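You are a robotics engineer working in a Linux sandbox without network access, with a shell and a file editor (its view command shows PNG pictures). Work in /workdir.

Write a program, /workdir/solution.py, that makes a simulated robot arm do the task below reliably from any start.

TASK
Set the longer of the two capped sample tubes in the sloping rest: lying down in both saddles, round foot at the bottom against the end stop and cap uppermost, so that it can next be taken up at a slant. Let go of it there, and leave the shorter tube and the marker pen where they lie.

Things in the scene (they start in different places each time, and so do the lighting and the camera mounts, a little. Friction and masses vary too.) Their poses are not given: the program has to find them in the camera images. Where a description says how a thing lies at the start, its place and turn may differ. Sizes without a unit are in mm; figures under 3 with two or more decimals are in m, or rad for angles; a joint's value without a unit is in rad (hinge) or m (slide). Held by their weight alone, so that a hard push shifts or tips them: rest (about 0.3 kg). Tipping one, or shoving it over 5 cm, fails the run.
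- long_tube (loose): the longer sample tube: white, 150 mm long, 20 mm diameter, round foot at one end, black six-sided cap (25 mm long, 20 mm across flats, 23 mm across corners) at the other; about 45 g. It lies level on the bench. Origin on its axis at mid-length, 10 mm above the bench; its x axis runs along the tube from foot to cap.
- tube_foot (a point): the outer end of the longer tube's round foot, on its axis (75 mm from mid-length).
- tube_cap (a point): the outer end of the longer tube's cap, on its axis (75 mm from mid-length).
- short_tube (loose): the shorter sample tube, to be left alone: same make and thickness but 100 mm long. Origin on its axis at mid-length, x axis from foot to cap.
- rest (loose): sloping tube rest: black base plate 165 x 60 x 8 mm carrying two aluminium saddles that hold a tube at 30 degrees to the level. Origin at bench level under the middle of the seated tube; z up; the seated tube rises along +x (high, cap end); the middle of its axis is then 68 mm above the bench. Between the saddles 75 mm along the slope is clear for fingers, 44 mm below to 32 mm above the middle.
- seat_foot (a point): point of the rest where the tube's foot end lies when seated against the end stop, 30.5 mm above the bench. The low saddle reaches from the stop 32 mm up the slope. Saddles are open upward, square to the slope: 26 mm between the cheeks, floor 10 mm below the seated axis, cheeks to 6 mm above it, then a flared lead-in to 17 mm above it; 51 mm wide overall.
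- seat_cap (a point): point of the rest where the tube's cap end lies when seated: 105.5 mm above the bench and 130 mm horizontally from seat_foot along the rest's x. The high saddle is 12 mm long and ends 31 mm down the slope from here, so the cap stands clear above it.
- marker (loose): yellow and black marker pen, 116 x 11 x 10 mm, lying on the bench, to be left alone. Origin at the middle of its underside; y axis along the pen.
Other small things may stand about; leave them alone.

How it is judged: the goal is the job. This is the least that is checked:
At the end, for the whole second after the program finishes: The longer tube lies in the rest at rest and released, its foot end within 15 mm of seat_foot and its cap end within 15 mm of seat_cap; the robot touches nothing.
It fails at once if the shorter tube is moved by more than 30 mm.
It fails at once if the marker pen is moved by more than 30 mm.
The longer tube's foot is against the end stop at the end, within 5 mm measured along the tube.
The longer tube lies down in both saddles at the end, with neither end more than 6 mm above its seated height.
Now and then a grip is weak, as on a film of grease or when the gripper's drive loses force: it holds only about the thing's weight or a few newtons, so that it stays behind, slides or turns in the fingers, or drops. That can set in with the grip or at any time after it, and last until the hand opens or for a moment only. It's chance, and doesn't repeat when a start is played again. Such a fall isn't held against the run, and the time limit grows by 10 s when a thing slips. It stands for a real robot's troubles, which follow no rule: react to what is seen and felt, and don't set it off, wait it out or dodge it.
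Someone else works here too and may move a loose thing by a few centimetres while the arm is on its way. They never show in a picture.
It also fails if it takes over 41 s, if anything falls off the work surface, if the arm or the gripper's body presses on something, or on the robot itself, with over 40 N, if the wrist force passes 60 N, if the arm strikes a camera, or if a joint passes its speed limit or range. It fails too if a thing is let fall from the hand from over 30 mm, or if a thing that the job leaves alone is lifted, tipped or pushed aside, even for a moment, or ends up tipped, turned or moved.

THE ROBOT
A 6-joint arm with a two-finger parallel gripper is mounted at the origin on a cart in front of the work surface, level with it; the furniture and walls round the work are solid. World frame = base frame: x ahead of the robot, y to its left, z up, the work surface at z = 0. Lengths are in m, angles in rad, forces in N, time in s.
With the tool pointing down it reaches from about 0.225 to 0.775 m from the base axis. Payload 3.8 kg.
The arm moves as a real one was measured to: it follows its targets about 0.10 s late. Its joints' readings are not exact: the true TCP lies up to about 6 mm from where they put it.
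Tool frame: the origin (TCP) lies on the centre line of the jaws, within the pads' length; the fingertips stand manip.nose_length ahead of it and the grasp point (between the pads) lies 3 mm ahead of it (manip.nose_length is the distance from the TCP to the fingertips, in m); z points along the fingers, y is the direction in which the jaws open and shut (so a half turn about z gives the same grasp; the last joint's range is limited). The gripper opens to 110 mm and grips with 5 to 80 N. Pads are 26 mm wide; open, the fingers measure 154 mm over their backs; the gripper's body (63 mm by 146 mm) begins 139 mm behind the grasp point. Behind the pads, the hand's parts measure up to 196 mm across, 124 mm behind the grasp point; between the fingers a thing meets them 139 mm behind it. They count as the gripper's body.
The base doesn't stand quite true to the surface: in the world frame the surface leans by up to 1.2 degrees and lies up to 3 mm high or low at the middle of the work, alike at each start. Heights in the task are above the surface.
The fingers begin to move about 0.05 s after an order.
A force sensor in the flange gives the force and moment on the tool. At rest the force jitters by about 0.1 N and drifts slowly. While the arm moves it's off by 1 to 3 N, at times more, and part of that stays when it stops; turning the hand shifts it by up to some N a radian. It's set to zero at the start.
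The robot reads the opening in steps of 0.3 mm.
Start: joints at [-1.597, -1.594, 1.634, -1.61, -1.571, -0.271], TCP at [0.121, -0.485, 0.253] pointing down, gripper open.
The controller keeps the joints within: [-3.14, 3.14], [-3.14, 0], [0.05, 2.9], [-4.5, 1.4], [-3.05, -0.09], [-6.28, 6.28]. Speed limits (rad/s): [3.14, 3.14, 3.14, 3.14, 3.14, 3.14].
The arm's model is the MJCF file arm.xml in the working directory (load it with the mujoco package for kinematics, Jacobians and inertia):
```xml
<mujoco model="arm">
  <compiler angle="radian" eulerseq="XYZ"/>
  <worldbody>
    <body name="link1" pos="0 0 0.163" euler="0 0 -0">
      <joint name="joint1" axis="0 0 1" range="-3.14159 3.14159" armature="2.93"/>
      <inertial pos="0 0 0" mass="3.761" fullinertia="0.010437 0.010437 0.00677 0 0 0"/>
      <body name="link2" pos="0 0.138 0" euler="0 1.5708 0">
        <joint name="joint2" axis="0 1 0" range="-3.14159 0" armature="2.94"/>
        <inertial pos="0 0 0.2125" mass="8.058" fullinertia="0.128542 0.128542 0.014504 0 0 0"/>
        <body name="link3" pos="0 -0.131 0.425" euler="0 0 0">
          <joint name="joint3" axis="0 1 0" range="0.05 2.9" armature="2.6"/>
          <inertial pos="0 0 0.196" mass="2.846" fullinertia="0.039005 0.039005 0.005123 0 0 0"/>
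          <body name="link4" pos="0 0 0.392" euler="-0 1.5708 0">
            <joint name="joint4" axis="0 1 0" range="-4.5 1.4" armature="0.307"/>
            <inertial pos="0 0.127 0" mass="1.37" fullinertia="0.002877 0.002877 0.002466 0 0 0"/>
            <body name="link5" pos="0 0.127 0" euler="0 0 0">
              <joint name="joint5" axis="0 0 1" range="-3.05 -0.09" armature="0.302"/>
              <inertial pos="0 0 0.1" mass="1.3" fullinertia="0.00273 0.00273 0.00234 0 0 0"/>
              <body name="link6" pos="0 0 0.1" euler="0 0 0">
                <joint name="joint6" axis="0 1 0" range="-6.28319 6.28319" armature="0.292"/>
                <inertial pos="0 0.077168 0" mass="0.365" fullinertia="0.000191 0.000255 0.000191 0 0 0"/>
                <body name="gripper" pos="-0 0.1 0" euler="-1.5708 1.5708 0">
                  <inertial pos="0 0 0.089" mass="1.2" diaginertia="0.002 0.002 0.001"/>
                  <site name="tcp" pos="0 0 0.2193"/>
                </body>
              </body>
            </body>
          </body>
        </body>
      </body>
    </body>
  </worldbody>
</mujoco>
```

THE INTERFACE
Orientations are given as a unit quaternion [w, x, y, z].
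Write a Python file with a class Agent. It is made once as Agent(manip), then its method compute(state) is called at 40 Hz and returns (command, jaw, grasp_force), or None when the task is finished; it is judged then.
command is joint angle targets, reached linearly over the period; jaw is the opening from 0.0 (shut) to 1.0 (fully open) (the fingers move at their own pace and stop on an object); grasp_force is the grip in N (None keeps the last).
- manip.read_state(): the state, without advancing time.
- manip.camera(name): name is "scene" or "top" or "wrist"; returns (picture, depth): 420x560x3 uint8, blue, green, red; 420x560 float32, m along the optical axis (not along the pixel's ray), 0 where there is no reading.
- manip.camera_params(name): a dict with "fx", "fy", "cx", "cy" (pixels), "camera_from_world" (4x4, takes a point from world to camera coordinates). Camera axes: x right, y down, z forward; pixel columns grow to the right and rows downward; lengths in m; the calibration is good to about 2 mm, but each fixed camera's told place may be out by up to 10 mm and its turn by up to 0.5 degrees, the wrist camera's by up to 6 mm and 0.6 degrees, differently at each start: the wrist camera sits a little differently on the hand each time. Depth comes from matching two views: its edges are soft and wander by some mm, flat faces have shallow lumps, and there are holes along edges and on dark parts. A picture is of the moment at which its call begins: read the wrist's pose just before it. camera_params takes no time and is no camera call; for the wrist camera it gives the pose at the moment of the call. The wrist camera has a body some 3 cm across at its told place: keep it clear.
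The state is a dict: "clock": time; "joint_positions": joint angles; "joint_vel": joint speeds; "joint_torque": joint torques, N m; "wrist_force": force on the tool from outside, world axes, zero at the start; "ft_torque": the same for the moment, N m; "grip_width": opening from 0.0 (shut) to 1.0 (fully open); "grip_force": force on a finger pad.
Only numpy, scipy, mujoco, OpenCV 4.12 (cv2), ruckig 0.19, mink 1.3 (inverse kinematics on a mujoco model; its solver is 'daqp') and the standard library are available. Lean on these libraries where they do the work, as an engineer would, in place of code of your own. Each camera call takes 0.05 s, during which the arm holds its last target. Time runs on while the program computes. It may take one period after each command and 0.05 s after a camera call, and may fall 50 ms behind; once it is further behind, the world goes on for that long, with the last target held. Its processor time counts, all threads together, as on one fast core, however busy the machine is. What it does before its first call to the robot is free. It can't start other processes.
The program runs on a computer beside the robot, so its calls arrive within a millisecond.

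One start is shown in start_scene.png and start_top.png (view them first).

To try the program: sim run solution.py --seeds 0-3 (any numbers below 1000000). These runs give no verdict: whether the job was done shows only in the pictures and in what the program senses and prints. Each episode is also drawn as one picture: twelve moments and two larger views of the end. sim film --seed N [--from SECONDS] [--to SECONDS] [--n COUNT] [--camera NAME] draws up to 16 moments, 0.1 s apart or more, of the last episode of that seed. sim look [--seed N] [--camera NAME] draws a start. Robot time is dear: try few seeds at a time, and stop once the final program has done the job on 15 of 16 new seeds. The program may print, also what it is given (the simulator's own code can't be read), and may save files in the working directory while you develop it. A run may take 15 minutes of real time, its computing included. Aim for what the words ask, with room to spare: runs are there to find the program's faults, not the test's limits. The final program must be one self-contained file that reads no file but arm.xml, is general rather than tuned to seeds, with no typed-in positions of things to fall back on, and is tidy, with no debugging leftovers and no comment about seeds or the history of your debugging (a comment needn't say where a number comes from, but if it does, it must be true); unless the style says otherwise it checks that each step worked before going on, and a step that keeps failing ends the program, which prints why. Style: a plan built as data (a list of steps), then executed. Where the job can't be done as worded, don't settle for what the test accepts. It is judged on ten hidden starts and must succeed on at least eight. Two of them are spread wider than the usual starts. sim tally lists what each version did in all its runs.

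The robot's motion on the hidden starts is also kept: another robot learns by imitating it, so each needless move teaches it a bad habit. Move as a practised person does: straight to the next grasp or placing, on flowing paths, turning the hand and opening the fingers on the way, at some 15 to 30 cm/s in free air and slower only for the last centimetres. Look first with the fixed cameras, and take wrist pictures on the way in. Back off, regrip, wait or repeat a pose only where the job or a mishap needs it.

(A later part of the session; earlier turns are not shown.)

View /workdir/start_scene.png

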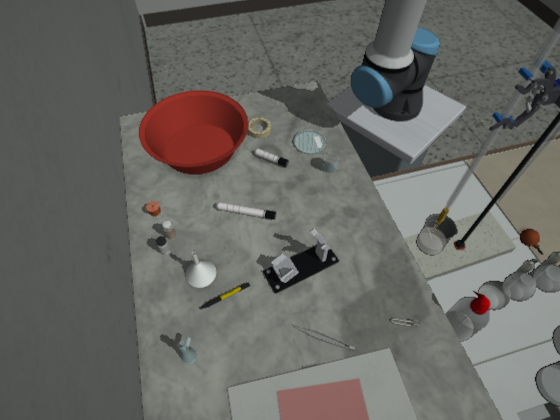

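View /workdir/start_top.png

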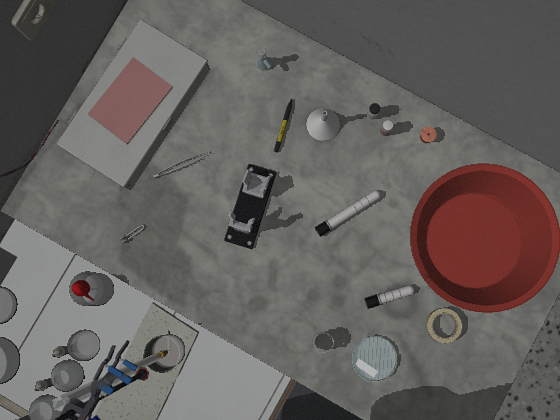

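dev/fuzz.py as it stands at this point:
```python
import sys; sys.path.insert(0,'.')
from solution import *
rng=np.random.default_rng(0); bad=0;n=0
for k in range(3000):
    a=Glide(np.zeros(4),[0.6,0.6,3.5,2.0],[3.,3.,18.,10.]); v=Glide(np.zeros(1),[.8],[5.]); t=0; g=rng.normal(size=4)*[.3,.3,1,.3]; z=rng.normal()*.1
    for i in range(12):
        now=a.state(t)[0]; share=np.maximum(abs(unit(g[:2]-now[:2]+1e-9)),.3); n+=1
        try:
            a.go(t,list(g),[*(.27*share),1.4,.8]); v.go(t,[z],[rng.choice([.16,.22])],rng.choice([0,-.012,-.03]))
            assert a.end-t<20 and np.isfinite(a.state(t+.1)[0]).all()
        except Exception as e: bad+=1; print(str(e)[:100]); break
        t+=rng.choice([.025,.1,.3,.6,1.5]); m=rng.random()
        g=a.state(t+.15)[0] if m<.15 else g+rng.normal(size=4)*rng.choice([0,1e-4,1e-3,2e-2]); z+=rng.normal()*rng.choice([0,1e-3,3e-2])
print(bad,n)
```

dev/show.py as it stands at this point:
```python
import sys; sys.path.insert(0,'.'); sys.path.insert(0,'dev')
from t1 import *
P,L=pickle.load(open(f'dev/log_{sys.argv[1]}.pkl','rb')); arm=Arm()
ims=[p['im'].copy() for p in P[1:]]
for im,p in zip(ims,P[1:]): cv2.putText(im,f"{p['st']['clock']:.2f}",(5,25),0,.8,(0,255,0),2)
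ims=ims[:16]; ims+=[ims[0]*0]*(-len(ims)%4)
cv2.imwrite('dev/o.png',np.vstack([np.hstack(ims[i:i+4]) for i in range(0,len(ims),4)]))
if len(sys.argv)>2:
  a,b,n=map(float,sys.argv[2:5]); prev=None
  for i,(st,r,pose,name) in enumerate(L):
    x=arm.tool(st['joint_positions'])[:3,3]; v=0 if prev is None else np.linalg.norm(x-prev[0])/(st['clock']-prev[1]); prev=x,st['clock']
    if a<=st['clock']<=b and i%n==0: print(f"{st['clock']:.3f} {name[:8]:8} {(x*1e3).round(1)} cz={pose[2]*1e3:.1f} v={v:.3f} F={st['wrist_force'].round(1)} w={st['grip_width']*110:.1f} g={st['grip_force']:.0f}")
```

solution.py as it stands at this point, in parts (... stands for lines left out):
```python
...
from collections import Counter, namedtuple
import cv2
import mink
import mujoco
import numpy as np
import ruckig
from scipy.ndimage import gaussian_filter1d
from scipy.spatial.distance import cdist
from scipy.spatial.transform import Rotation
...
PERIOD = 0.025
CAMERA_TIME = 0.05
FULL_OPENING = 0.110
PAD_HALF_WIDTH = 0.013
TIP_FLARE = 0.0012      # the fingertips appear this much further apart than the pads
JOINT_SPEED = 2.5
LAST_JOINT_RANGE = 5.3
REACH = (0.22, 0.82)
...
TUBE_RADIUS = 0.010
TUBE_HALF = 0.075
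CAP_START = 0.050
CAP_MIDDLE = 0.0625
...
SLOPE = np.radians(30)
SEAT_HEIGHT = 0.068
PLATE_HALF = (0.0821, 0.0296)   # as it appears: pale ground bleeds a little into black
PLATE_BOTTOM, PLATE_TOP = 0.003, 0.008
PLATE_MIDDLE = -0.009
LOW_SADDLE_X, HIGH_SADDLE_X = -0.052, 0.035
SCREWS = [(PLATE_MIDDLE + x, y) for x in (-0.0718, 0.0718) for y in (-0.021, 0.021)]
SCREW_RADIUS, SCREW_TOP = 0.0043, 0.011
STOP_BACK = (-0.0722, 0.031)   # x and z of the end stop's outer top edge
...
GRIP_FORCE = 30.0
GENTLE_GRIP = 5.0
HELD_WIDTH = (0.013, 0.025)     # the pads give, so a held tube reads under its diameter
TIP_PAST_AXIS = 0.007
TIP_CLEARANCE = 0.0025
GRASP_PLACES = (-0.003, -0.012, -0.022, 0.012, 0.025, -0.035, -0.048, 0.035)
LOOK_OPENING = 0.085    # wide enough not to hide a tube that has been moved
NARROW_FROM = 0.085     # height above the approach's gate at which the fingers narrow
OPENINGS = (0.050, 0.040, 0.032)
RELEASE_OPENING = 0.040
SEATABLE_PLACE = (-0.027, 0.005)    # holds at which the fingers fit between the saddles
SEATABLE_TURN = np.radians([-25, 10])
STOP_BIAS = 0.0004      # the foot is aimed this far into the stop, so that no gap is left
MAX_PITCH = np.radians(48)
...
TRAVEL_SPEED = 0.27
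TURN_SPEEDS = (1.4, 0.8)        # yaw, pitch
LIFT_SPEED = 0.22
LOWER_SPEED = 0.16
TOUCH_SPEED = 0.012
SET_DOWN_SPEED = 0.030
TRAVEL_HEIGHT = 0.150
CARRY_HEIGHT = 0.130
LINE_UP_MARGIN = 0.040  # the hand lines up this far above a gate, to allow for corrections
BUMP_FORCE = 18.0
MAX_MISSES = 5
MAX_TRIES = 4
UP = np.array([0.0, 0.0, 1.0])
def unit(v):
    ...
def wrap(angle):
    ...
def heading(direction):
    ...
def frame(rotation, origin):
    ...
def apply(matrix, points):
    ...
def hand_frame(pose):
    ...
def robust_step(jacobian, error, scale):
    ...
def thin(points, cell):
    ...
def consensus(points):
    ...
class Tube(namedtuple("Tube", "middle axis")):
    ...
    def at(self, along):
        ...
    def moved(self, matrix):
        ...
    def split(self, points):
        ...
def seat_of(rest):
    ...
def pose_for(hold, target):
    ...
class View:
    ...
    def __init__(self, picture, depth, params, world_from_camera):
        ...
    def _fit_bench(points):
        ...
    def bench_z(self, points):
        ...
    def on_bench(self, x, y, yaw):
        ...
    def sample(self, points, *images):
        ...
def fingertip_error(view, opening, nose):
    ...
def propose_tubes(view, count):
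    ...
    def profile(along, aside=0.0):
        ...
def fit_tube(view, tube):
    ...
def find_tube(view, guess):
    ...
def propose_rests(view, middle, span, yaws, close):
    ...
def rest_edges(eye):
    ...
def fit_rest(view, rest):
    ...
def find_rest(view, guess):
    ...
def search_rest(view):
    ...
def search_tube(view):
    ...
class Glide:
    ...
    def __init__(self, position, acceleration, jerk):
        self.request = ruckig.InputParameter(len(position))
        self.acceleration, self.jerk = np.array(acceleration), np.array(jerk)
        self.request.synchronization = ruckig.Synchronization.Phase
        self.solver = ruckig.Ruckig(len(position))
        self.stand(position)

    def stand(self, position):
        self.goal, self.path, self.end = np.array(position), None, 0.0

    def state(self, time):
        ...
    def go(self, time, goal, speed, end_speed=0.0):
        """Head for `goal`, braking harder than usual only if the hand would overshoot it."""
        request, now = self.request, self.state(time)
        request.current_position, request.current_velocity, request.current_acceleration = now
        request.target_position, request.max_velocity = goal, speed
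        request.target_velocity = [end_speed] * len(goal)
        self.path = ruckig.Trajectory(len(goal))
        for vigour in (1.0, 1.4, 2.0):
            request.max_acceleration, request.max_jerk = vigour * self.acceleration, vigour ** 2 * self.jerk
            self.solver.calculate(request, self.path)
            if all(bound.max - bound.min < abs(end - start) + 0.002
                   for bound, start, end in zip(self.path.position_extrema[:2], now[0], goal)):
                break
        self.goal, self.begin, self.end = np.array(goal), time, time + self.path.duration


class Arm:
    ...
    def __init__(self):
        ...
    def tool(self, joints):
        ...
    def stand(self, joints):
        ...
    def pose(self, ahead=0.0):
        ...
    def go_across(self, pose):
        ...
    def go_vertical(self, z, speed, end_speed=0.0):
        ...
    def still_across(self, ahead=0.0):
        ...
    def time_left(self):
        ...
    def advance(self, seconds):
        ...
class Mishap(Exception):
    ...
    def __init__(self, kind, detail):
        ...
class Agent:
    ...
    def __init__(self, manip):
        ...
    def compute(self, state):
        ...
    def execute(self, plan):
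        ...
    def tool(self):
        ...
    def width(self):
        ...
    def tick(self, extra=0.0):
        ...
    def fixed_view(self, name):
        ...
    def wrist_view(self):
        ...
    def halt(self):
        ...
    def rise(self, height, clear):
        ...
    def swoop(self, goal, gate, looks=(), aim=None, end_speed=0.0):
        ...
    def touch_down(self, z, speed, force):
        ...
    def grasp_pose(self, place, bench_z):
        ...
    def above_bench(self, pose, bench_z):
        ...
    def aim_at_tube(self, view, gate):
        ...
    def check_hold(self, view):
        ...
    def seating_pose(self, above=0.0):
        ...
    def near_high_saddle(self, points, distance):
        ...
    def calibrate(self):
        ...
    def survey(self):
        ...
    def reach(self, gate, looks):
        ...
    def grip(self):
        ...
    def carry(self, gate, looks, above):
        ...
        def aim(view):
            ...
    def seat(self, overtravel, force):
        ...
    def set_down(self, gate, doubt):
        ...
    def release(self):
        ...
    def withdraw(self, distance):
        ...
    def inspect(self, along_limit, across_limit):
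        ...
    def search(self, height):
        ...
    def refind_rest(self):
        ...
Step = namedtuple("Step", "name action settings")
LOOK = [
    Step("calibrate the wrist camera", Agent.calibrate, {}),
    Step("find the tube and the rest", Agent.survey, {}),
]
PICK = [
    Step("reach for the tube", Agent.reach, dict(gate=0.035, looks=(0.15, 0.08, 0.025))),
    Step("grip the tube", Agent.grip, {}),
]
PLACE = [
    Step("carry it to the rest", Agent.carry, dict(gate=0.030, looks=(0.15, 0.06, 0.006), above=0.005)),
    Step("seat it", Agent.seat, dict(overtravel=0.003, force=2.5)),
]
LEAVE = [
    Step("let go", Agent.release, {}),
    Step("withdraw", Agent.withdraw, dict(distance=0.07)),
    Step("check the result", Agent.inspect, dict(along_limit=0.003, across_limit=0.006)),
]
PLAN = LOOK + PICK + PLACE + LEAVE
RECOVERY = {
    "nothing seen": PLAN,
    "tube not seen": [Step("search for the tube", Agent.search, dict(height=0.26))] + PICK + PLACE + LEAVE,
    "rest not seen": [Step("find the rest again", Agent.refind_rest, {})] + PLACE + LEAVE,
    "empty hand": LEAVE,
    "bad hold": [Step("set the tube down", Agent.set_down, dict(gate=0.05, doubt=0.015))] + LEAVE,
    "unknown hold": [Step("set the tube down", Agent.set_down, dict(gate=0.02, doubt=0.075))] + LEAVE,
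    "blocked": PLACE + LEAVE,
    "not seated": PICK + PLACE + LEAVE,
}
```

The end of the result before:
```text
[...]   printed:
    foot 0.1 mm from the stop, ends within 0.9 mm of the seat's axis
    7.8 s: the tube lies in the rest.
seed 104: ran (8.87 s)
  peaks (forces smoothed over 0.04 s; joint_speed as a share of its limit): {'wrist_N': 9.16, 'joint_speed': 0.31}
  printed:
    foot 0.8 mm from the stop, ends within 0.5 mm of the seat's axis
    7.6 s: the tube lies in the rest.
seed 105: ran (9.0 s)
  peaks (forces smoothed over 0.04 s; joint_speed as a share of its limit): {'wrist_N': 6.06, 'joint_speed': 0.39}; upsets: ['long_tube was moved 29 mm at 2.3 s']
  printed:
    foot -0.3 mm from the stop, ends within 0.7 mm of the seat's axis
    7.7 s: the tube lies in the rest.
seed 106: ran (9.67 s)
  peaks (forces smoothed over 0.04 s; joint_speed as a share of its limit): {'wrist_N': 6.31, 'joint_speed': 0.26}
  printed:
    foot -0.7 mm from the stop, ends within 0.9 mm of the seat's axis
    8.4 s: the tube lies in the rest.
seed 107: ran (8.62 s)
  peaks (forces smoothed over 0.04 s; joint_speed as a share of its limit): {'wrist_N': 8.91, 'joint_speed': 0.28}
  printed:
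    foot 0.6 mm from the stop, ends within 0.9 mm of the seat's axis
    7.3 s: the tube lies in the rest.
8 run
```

```bash
cd /workdir; python - <<'E'
s=open('solution.py').read()
def rep(a,b):
    global s
    assert a in s,a
    s=s.replace(a,b)
rep("        self.request.synchronization = ruckig.Synchronization.Phase\n","")
rep('''            self.solver.calculate(request, self.path)
''','''            try:
                request.synchronization = ruckig.Synchronization.Phase
                self.solver.calculate(request, self.path)
            except ruckig.RuckigError:      # vanishingly small moves cannot always be synchronised
                request.synchronization = ruckig.Synchronization.No
                self.solver.calculate(request, self.path)
''')
open('solution.py','w').write(s)
E
python dev/fuzz.py | sort | uniq -c; python dev/show.py 01412 2.4 6.0 2 | cut -c1-80
```

```text
      1 0 36000
2.400 reach fo [ 459.6 -118.4  211.8] cz=193.9 v=0.313 F=[-0.9  0.7  0.2] w=85.0
2.450 reach fo [ 468.8 -108.5  203.8] cz=185.9 v=0.314 F=[0.4 0.8 0.7] w=85.0 g=
2.500 reach fo [477.9 -98.5 195.8] cz=177.9 v=0.314 F=[0.7 1.4 0.9] w=85.0 g=0
2.550 reach fo [487.1 -88.6 187.8] cz=169.9 v=0.314 F=[-0.2  1.8  0.6] w=85.0 g=
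2.600 reach fo [496.2 -78.7 179.8] cz=157.9 v=0.314 F=[-0.   0.8  1.4] w=85.0 g=
2.700 reach fo [515.1 -57.6 162.8] cz=145.9 v=0.330 F=[ 3.4  4.5 -3.4] w=85.0 g=
2.750 reach fo [522.3 -50.1 156.5] cz=137.9 v=0.259 F=[-0.5 -0.4  2.7] w=85.0 g=
2.800 reach fo [530.7 -41.3 148.5] cz=127.9 v=0.290 F=[2.1 3.1 0.9] w=85.0 g=0
2.850 reach fo [536.8 -34.2 139.7] cz=115.9 v=0.245 F=[2.4 2.8 1.1] w=85.0 g=0
2.950 reach fo [541.3 -28.6 123.6] cz=105.9 v=0.121 F=[1.1 3.6 1.7] w=85.0 g=0
3.000 reach fo [542.3 -30.4 116.6] cz=97.9 v=0.163 F=[0.  2.7 1.4] w=75.8 g=0
3.050 reach fo [542.4 -34.  108.1] cz=89.9 v=0.187 F=[ 0.2  2.1 -0.1] w=60.6 g=0
3.100 reach fo [542.3 -38.1  99.8] cz=81.9 v=0.183 F=[-0.2  1.2  0.8] w=53.7 g=0
3.150 reach fo [542.3 -41.4  91.7] cz=71.9 v=0.171 F=[-0.8  1.2  1.5] w=51.4 g=0
3.200 reach fo [542.4 -43.1  83.5] cz=59.9 v=0.170 F=[0.9 0.8 1.8] w=50.4 g=0
3.300 reach fo [541.9 -43.8  67.7] cz=49.9 v=0.117 F=[-0.1  1.   1.6] w=50.1 g=0
3.350 reach fo [542.5 -44.   60.7] cz=42.0 v=0.156 F=[0.9 2.  1. ] w=50.1 g=0
3.400 reach fo [542.4 -44.   52.1] cz=34.7 v=0.171 F=[ 0.8  1.7 -0.8] w=50.1 g=0
3.450 reach fo [542.4 -43.9  44. ] cz=28.6 v=0.159 F=[0.8 1.6 0.1] w=50.1 g=0
3.500 reach fo [542.3 -43.9  36.6] cz=24.3 v=0.143 F=[-0.1  2.1 -0.6] w=50.1 g=0
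3.550 reach fo [542.2 -43.9  30.4] cz=21.9 v=0.118 F=[ 0.9  1.7 -0.7] w=50.1 g=0
3.600 reach fo [542.2 -43.9  25.7] cz=21.0 v=0.083 F=[ 1.1  1.5 -1. ] w=50.1 g=0
3.650 reach fo [542.2 -43.9  22.9] cz=20.8 v=0.047 F=[ 1.2  1.3 -0.4] w=50.1 g=0
3.700 grip the [542.2 -43.9  21.5] cz=20.8 v=0.024 F=[ 0.4  1.2 -1. ] w=50.1 g=0
3.750 grip the [542.2 -43.9  20.9] cz=20.8 v=0.008 F=[0.4 1.6 0.3] w=47.1 g=0
3.800 grip the [542.3 -43.9  20.8] cz=20.8 v=0.002 F=[0.7 1.4 0.3] w=33.0 g=0
3.850 grip the [542.4 -44.   20.8] cz=20.8 v=0.002 F=[0.3 1.4 0. ] w=17.1 g=30
3.900 grip the [542.4 -43.9  20.8] cz=20.8 v=0.001 F=[0.7 1.2 0. ] w=17.1 g=30
3.950 carry it [542.4 -44.   20.8] cz=20.9 v=0.000 F=[ 0.4  1.2 -0.3] w=17.1 g=3
4.000 carry it [542.4 -44.   20.8] cz=21.6 v=0.000 F=[ 0.5  1.2 -0.1] w=17.1 g=3
4.050 carry it [542.3 -43.9  20.9] cz=23.6 v=0.005 F=[ 0.5  1.3 -0.8] w=17.5 g=1
4.100 carry it [542.3 -43.9  21.7] cz=27.4 v=0.019 F=[ 0.8  1.1 -1.2] w=17.8 g=9
4.150 carry it [542.2 -43.9  23.5] cz=33.2 v=0.044 F=[ 1.   1.5 -1.9] w=17.8 g=8
4.200 carry it [542.1 -43.9  27. ] cz=41.0 v=0.078 F=[ 0.5  1.9 -2.3] w=17.8 g=8
4.250 carry it [542.1 -43.9  32.3] cz=50.4 v=0.117 F=[ 0.8  1.8 -1.8] w=17.8 g=8
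4.300 carry it [542.1 -43.9  39.6] cz=61.0 v=0.155 F=[ 1.   0.9 -1.7] w=17.8 g=8
4.350 carry it [542.2 -43.9  48.5] cz=71.9 v=0.186 F=[ 0.7  1.4 -1.8] w=17.8 g=8
4.400 carry it [542.3 -43.9  58.7] cz=82.9 v=0.207 F=[ 0.9  0.6 -0.8] w=17.8 g=8
4.450 carry it [542.7 -43.6  69.4] cz=93.8 v=0.216 F=[ 0.3 -0.1 -0.1] w=17.8 g=8
4.500 carry it [543.4 -42.8  80.3] cz=104.0 v=0.220 F=[ 0.8  0.7 -0.5] w=17.8 g=
4.550 carry it [544.5 -41.2  91.2] cz=112.9 v=0.219 F=[ 0.6 -0.2  0.6] w=17.8 g=
4.600 carry it [545.9 -38.4 101.4] cz=120.0 v=0.212 F=[ 0.4 -0.1  0.8] w=17.8 g=
4.650 carry it [547.3 -34.2 110.4] cz=125.0 v=0.198 F=[0.7 0.1 0.4] w=17.8 g=8
4.700 carry it [548.7 -28.5 117.9] cz=128.1 v=0.186 F=[ 0.  -0.3  0.6] w=17.8 g=
4.750 carry it [550.1 -21.4 123.3] cz=129.5 v=0.182 F=[-0.4 -0.7  0.5] w=17.8 g=
4.800 carry it [551.5 -12.8 126.9] cz=130.0 v=0.192 F=[-0.2 -0.6  1.1] w=17.8 g=
4.850 carry it [552.8  -2.8 128.8] cz=130.0 v=0.212 F=[-0.2 -0.7  0.3] w=17.8 g=
4.900 carry it [554.1   8.6 129.7] cz=130.0 v=0.235 F=[ 0.7 -1.8 -0.7] w=17.8 g=
4.950 carry it [555.5  20.9 129.9] cz=130.0 v=0.252 F=[ 0.2 -1.6 -0.5] w=17.8 g=
5.000 carry it [556.8  33.8 130. ] cz=130.0 v=0.262 F=[-0.3 -1.4  0.1] w=17.8 g=
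5.050 carry it [558.2  47.4 130. ] cz=130.0 v=0.281 F=[ 0.  -4.2  0.3] w=17.8 g=
5.150 carry it [560.9  73.1 129.9] cz=130.0 v=0.190 F=[ 1.4 -4.6  0.8] w=17.8 g=
5.200 carry it [562.2  85.6 130. ] cz=130.0 v=0.272 F=[ 1.2 -1.6  0.1] w=17.8 g=
5.250 carry it [564.   99.5 130.1] cz=130.0 v=0.279 F=[ 0.7 -1.  -0.3] w=17.8 g=
5.300 carry it [565.8 112.8 130.1] cz=130.0 v=0.265 F=[ 1.7 -1.2 -0.6] w=17.8 g=
5.350 carry it [567.7 125.7 130.1] cz=130.0 v=0.262 F=[ 0.6 -5.2  0.9] w=17.8 g=
5.450 carry it [571.4 147.1 129.8] cz=130.0 v=0.149 F=[-0.1 -3.7  0.2] w=17.8 g=
5.500 carry it [572.9 155.5 130. ] cz=130.0 v=0.179 F=[ 1.5 -2.6  0.8] w=17.8 g=
5.550 carry it [574.7 163.5 130. ] cz=130.0 v=0.156 F=[ 2.9 -3.1  0.3] w=17.8 g=
5.600 carry it [576.1 169.8 129.9] cz=129.6 v=0.121 F=[ 3.1 -2.4 -0.1] w=17.8 g=
5.650 carry it [577.4 174.5 129.7] cz=128.4 v=0.090 F=[ 2.4 -2.7 -1. ] w=17.8 g=
5.700 carry it [578.6 177.7 129.3] cz=125.5 v=0.064 F=[ 3.3 -3.1 -0.4] w=17.8 g=
5.750 carry it [579.9 179.7 128. ] cz=120.9 v=0.052 F=[ 3.4 -3.9 -0.2] w=17.8 g=
5.800 carry it [581.1 180.8 125.4] cz=113.3 v=0.067 F=[ 3.  -3.2  1. ] w=17.8 g=
5.850 carry it [582.  181.3 121.1] cz=103.1 v=0.098 F=[ 3.4 -2.6  2.6] w=20.8 g=
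5.950 carry it [582.4 181.7 109.6] cz=95.2 v=0.094 F=[ 2.3 -3.7  2.4] w=31.6 g=0
6.000 carry it [582.8 181.9 103.8] cz=90.2 v=0.127 F=[ 3.4 -3.6  1.7] w=32.6 g=0
```

```bash
cd /workdir; sim run solution.py --seeds 200-215 > dev/final.txt; grep -v -e drawn -e printed dev/final.txt; python - <<'E'
import re,cv2,numpy as np
f=re.findall(r'picture: (\S+)',open('dev/final.txt').read()); o=[]
for p in f:
    im=cv2.imread(p)[675:]; t=np.hstack([im[:,170:410],cv2.resize(im[90:340,730:930],(360,450))]); cv2.putText(t,p[-7:-4],(5,25),0,.8,(0,255,0),2); o.append(t)
cv2.imwrite('dev/o.png',np.vstack([np.hstack(o[i:i+4]) for i in range(0,16,4)]))
E
```

View /workdir/dev/o.png

```text
seed 200: ran (9.07 s)
  peaks (forces smoothed over 0.04 s; joint_speed as a share of its limit): {'wrist_N': 9.84, 'joint_speed': 0.48}
    foot 0.2 mm from the stop, ends within 1.3 mm of the seat's axis
    7.8 s: the tube lies in the rest.
seed 201: ran (8.85 s)
  peaks (forces smoothed over 0.04 s; joint_speed as a share of its limit): {'wrist_N': 6.41, 'joint_speed': 0.24}
    foot 0.1 mm from the stop, ends within 0.9 mm of the seat's axis
    7.5 s: the tube lies in the rest.
seed 202: ran (9.0 s)
  peaks (forces smoothed over 0.04 s; joint_speed as a share of its limit): {'wrist_N': 4.5, 'joint_speed': 0.27}
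    foot 0.6 mm from the stop, ends within 1.0 mm of the seat's axis
    7.7 s: the tube lies in the rest.
seed 203: ran (8.92 s)
  peaks (forces smoothed over 0.04 s; joint_speed as a share of its limit): {'wrist_N': 7.49, 'joint_speed': 0.42}; upsets: ['long_tube was moved 23 mm at 2.3 s']
    foot 1.1 mm from the stop, ends within 1.2 mm of the seat's axis
    7.6 s: the tube lies in the rest.
seed 204: ran (8.85 s)
  peaks (forces smoothed over 0.04 s; joint_speed as a share of its limit): {'wrist_N': 6.22, 'joint_speed': 0.33}
    foot 0.6 mm from the stop, ends within 0.6 mm of the seat's axis
    7.5 s: the tube lies in the rest.
seed 205: ran (8.38 s)
  peaks (forces smoothed over 0.04 s; joint_speed as a share of its limit): {'wrist_N': 60.94, 'joint_speed': 0.41}; upsets: ['long_tube was moved 21 mm at 1.9 s']
    3.1 s: 'reach for the tube' failed (empty hand: the hand met something on its way)
    4.0 s: 'check the result' failed (not seated: foot -22.9 mm from the stop, ends within 426.8 mm of the seat's axis)
    4.8 s: 'reach for the tube' failed (empty hand: the hand met something on its way)
    5.7 s: 'check the result' failed (not seated: foot -22.6 mm from the stop, ends within 426.9 mm of the seat's axis)
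    6.5 s: 'reach for the tube' failed (empty hand: the hand met something on its way)
    7.5 s: 'check the result' failed (not seated: foot -23.4 mm from the stop, ends within 427.3 mm of the seat's axis)
    8.2 s: 'reach for the tube' failed (empty hand: the hand met something on its way)
    Giving up: this has now happened 4 times.
seed 206: ran (9.1 s)
  peaks (forces smoothed over 0.04 s; joint_speed as a share of its limit): {'wrist_N': 9.46, 'joint_speed': 0.41}; upsets: ['long_tube was moved 22 mm at 2.2 s']
    foot 0.6 mm from the stop, ends within 0.9 mm of the seat's axis
    7.8 s: the tube lies in the rest.
seed 207: ran (9.7 s)
  peaks (forces smoothed over 0.04 s; joint_speed as a share of its limit): {'wrist_N': 8.82, 'joint_speed': 0.44}; upsets: ['long_tube was moved 16 mm at 2.3 s']
    foot 0.2 mm from the stop, ends within 0.5 mm of the seat's axis
    8.4 s: the tube lies in the rest.
seed 208: ran (9.0 s)
  peaks (forces smoothed over 0.04 s; joint_speed as a share of its limit): {'wrist_N': 7.0, 'joint_speed': 0.22}
    foot 0.0 mm from the stop, ends within 0.7 mm of the seat's axis
    7.7 s: the tube lies in the rest.
seed 209: ran (9.07 s)
  peaks (forces smoothed over 0.04 s; joint_speed as a share of its limit): {'wrist_N': 8.42, 'joint_speed': 0.45}
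    foot 0.6 mm from the stop, ends within 0.6 mm of the seat's axis
    7.8 s: the tube lies in the rest.
seed 210: ran (9.45 s)
  peaks (forces smoothed over 0.04 s; joint_speed as a share of its limit): {'wrist_N': 8.07, 'joint_speed': 0.46}; upsets: ['long_tube was moved 23 mm at 2.6 s']
    foot 0.2 mm from the stop, ends within 0.9 mm of the seat's axis
    8.2 s: the tube lies in the rest.
seed 211: ran (9.12 s)
  peaks (forces smoothed over 0.04 s; joint_speed as a share of its limit): {'wrist_N': 7.41, 'joint_speed': 0.41}; upsets: ['long_tube was moved 22 mm at 2.3 s']
    foot 0.0 mm from the stop, ends within 0.9 mm of the seat's axis
    7.8 s: the tube lies in the rest.
seed 212: ran (8.82 s)
  peaks (forces smoothed over 0.04 s; joint_speed as a share of its limit): {'wrist_N': 8.57, 'joint_speed': 0.28}
    foot 0.1 mm from the stop, ends within 1.1 mm of the seat's axis
    7.5 s: the tube lies in the rest.
seed 213: ran (9.22 s)
  peaks (forces smoothed over 0.04 s; joint_speed as a share of its limit): {'wrist_N': 9.18, 'joint_speed': 0.23}
    foot 0.6 mm from the stop, ends within 0.4 mm of the seat's axis
    7.9 s: the tube lies in the rest.
seed 214: ran (8.75 s)
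  peaks (forces smoothed over 0.04 s; joint_speed as a share of its limit): {'wrist_N': 7.23, 'joint_speed': 0.41}; upsets: ['long_tube was moved 24 mm at 2.1 s']
    foot 0.4 mm from the stop, ends within 0.8 mm of the seat's axis
    7.5 s: the tube lies in the rest.
seed 215: ran (8.52 s)
  peaks (forces smoothed over 0.04 s; joint_speed as a share of its limit): {'wrist_N': 10.01, 'joint_speed': 0.24}; upsets: ['long_tube was moved 25 mm at 2.0 s']
    foot 1.1 mm from the stop, ends within 1.1 mm of the seat's axis
    7.2 s: the tube lies in the rest.
16 run
```

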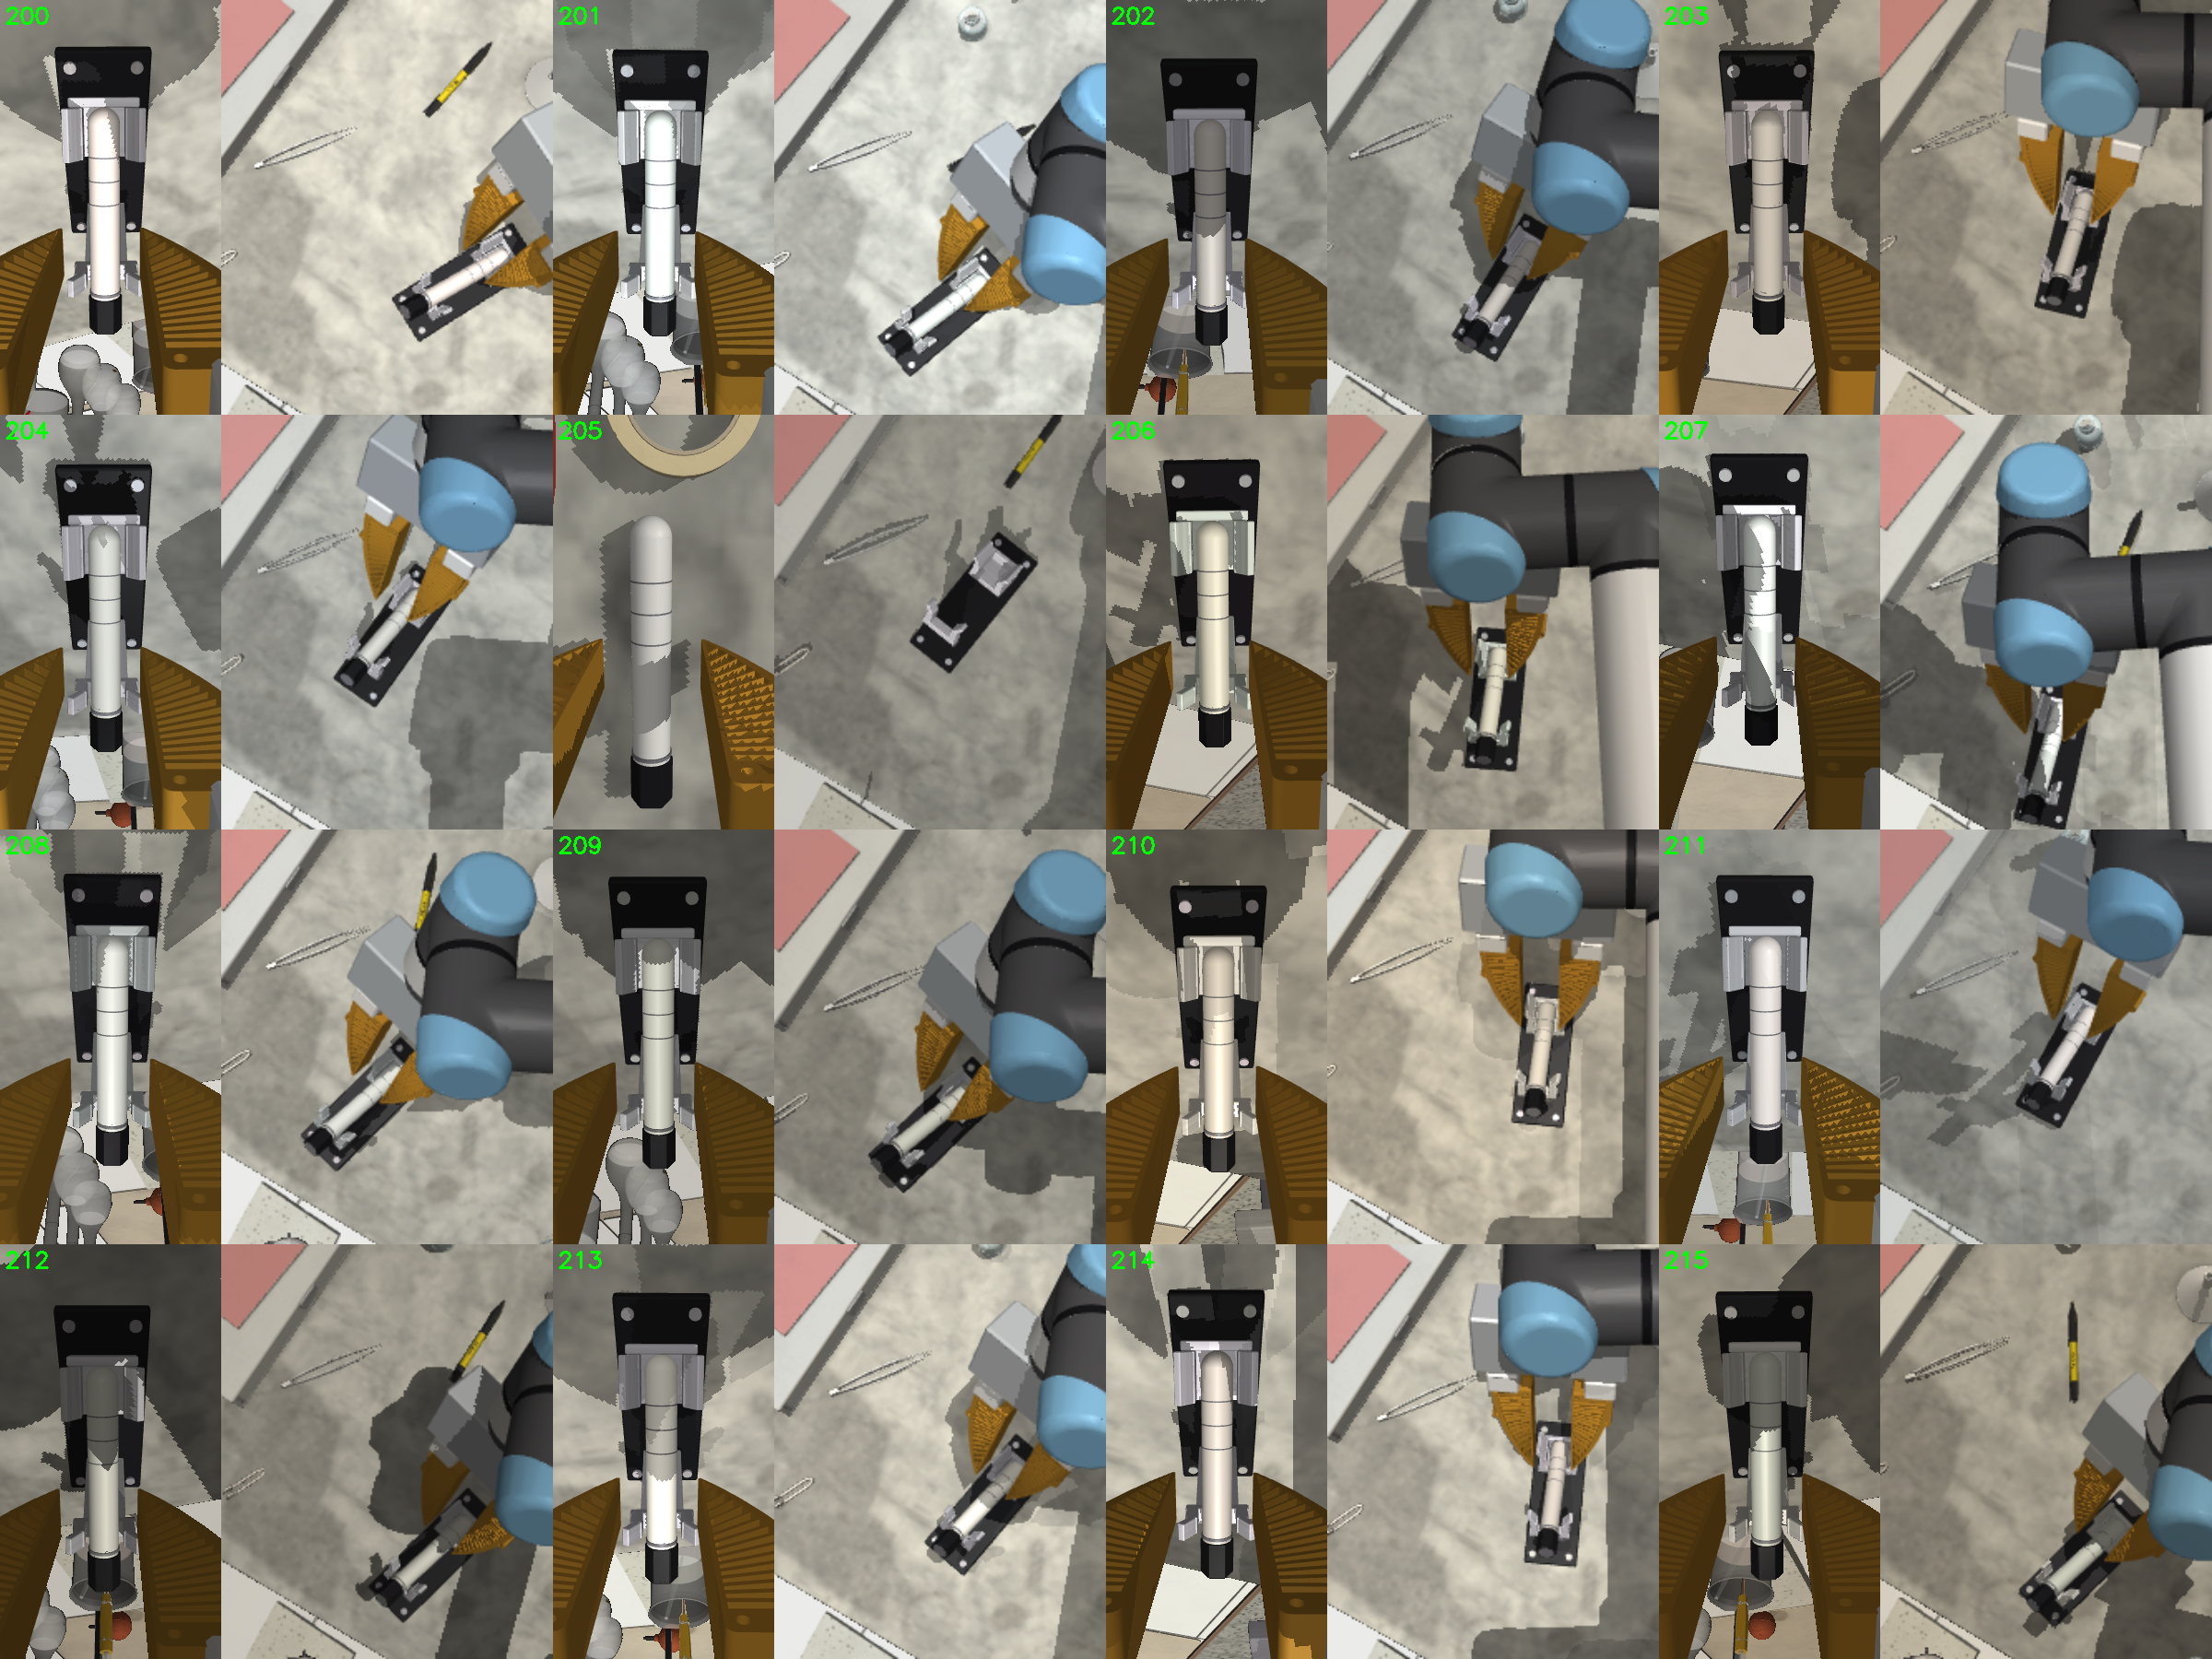

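```bash
cd /workdir; grep "seed 205 drawn" dev/final.txt; cp $(grep "seed 205 drawn" dev/final.txt | sed 's/.*picture: //') dev/o2.png; sim film --seed 205 --from 2.2 --to 3.3 --n 12 --camera wrist
```

View /workdir/dev/o2.png

```text
seed 205 drawn, picture: /workdir/pics/film_57_205.png
picture: /workdir/pics/part_0_205.png
```

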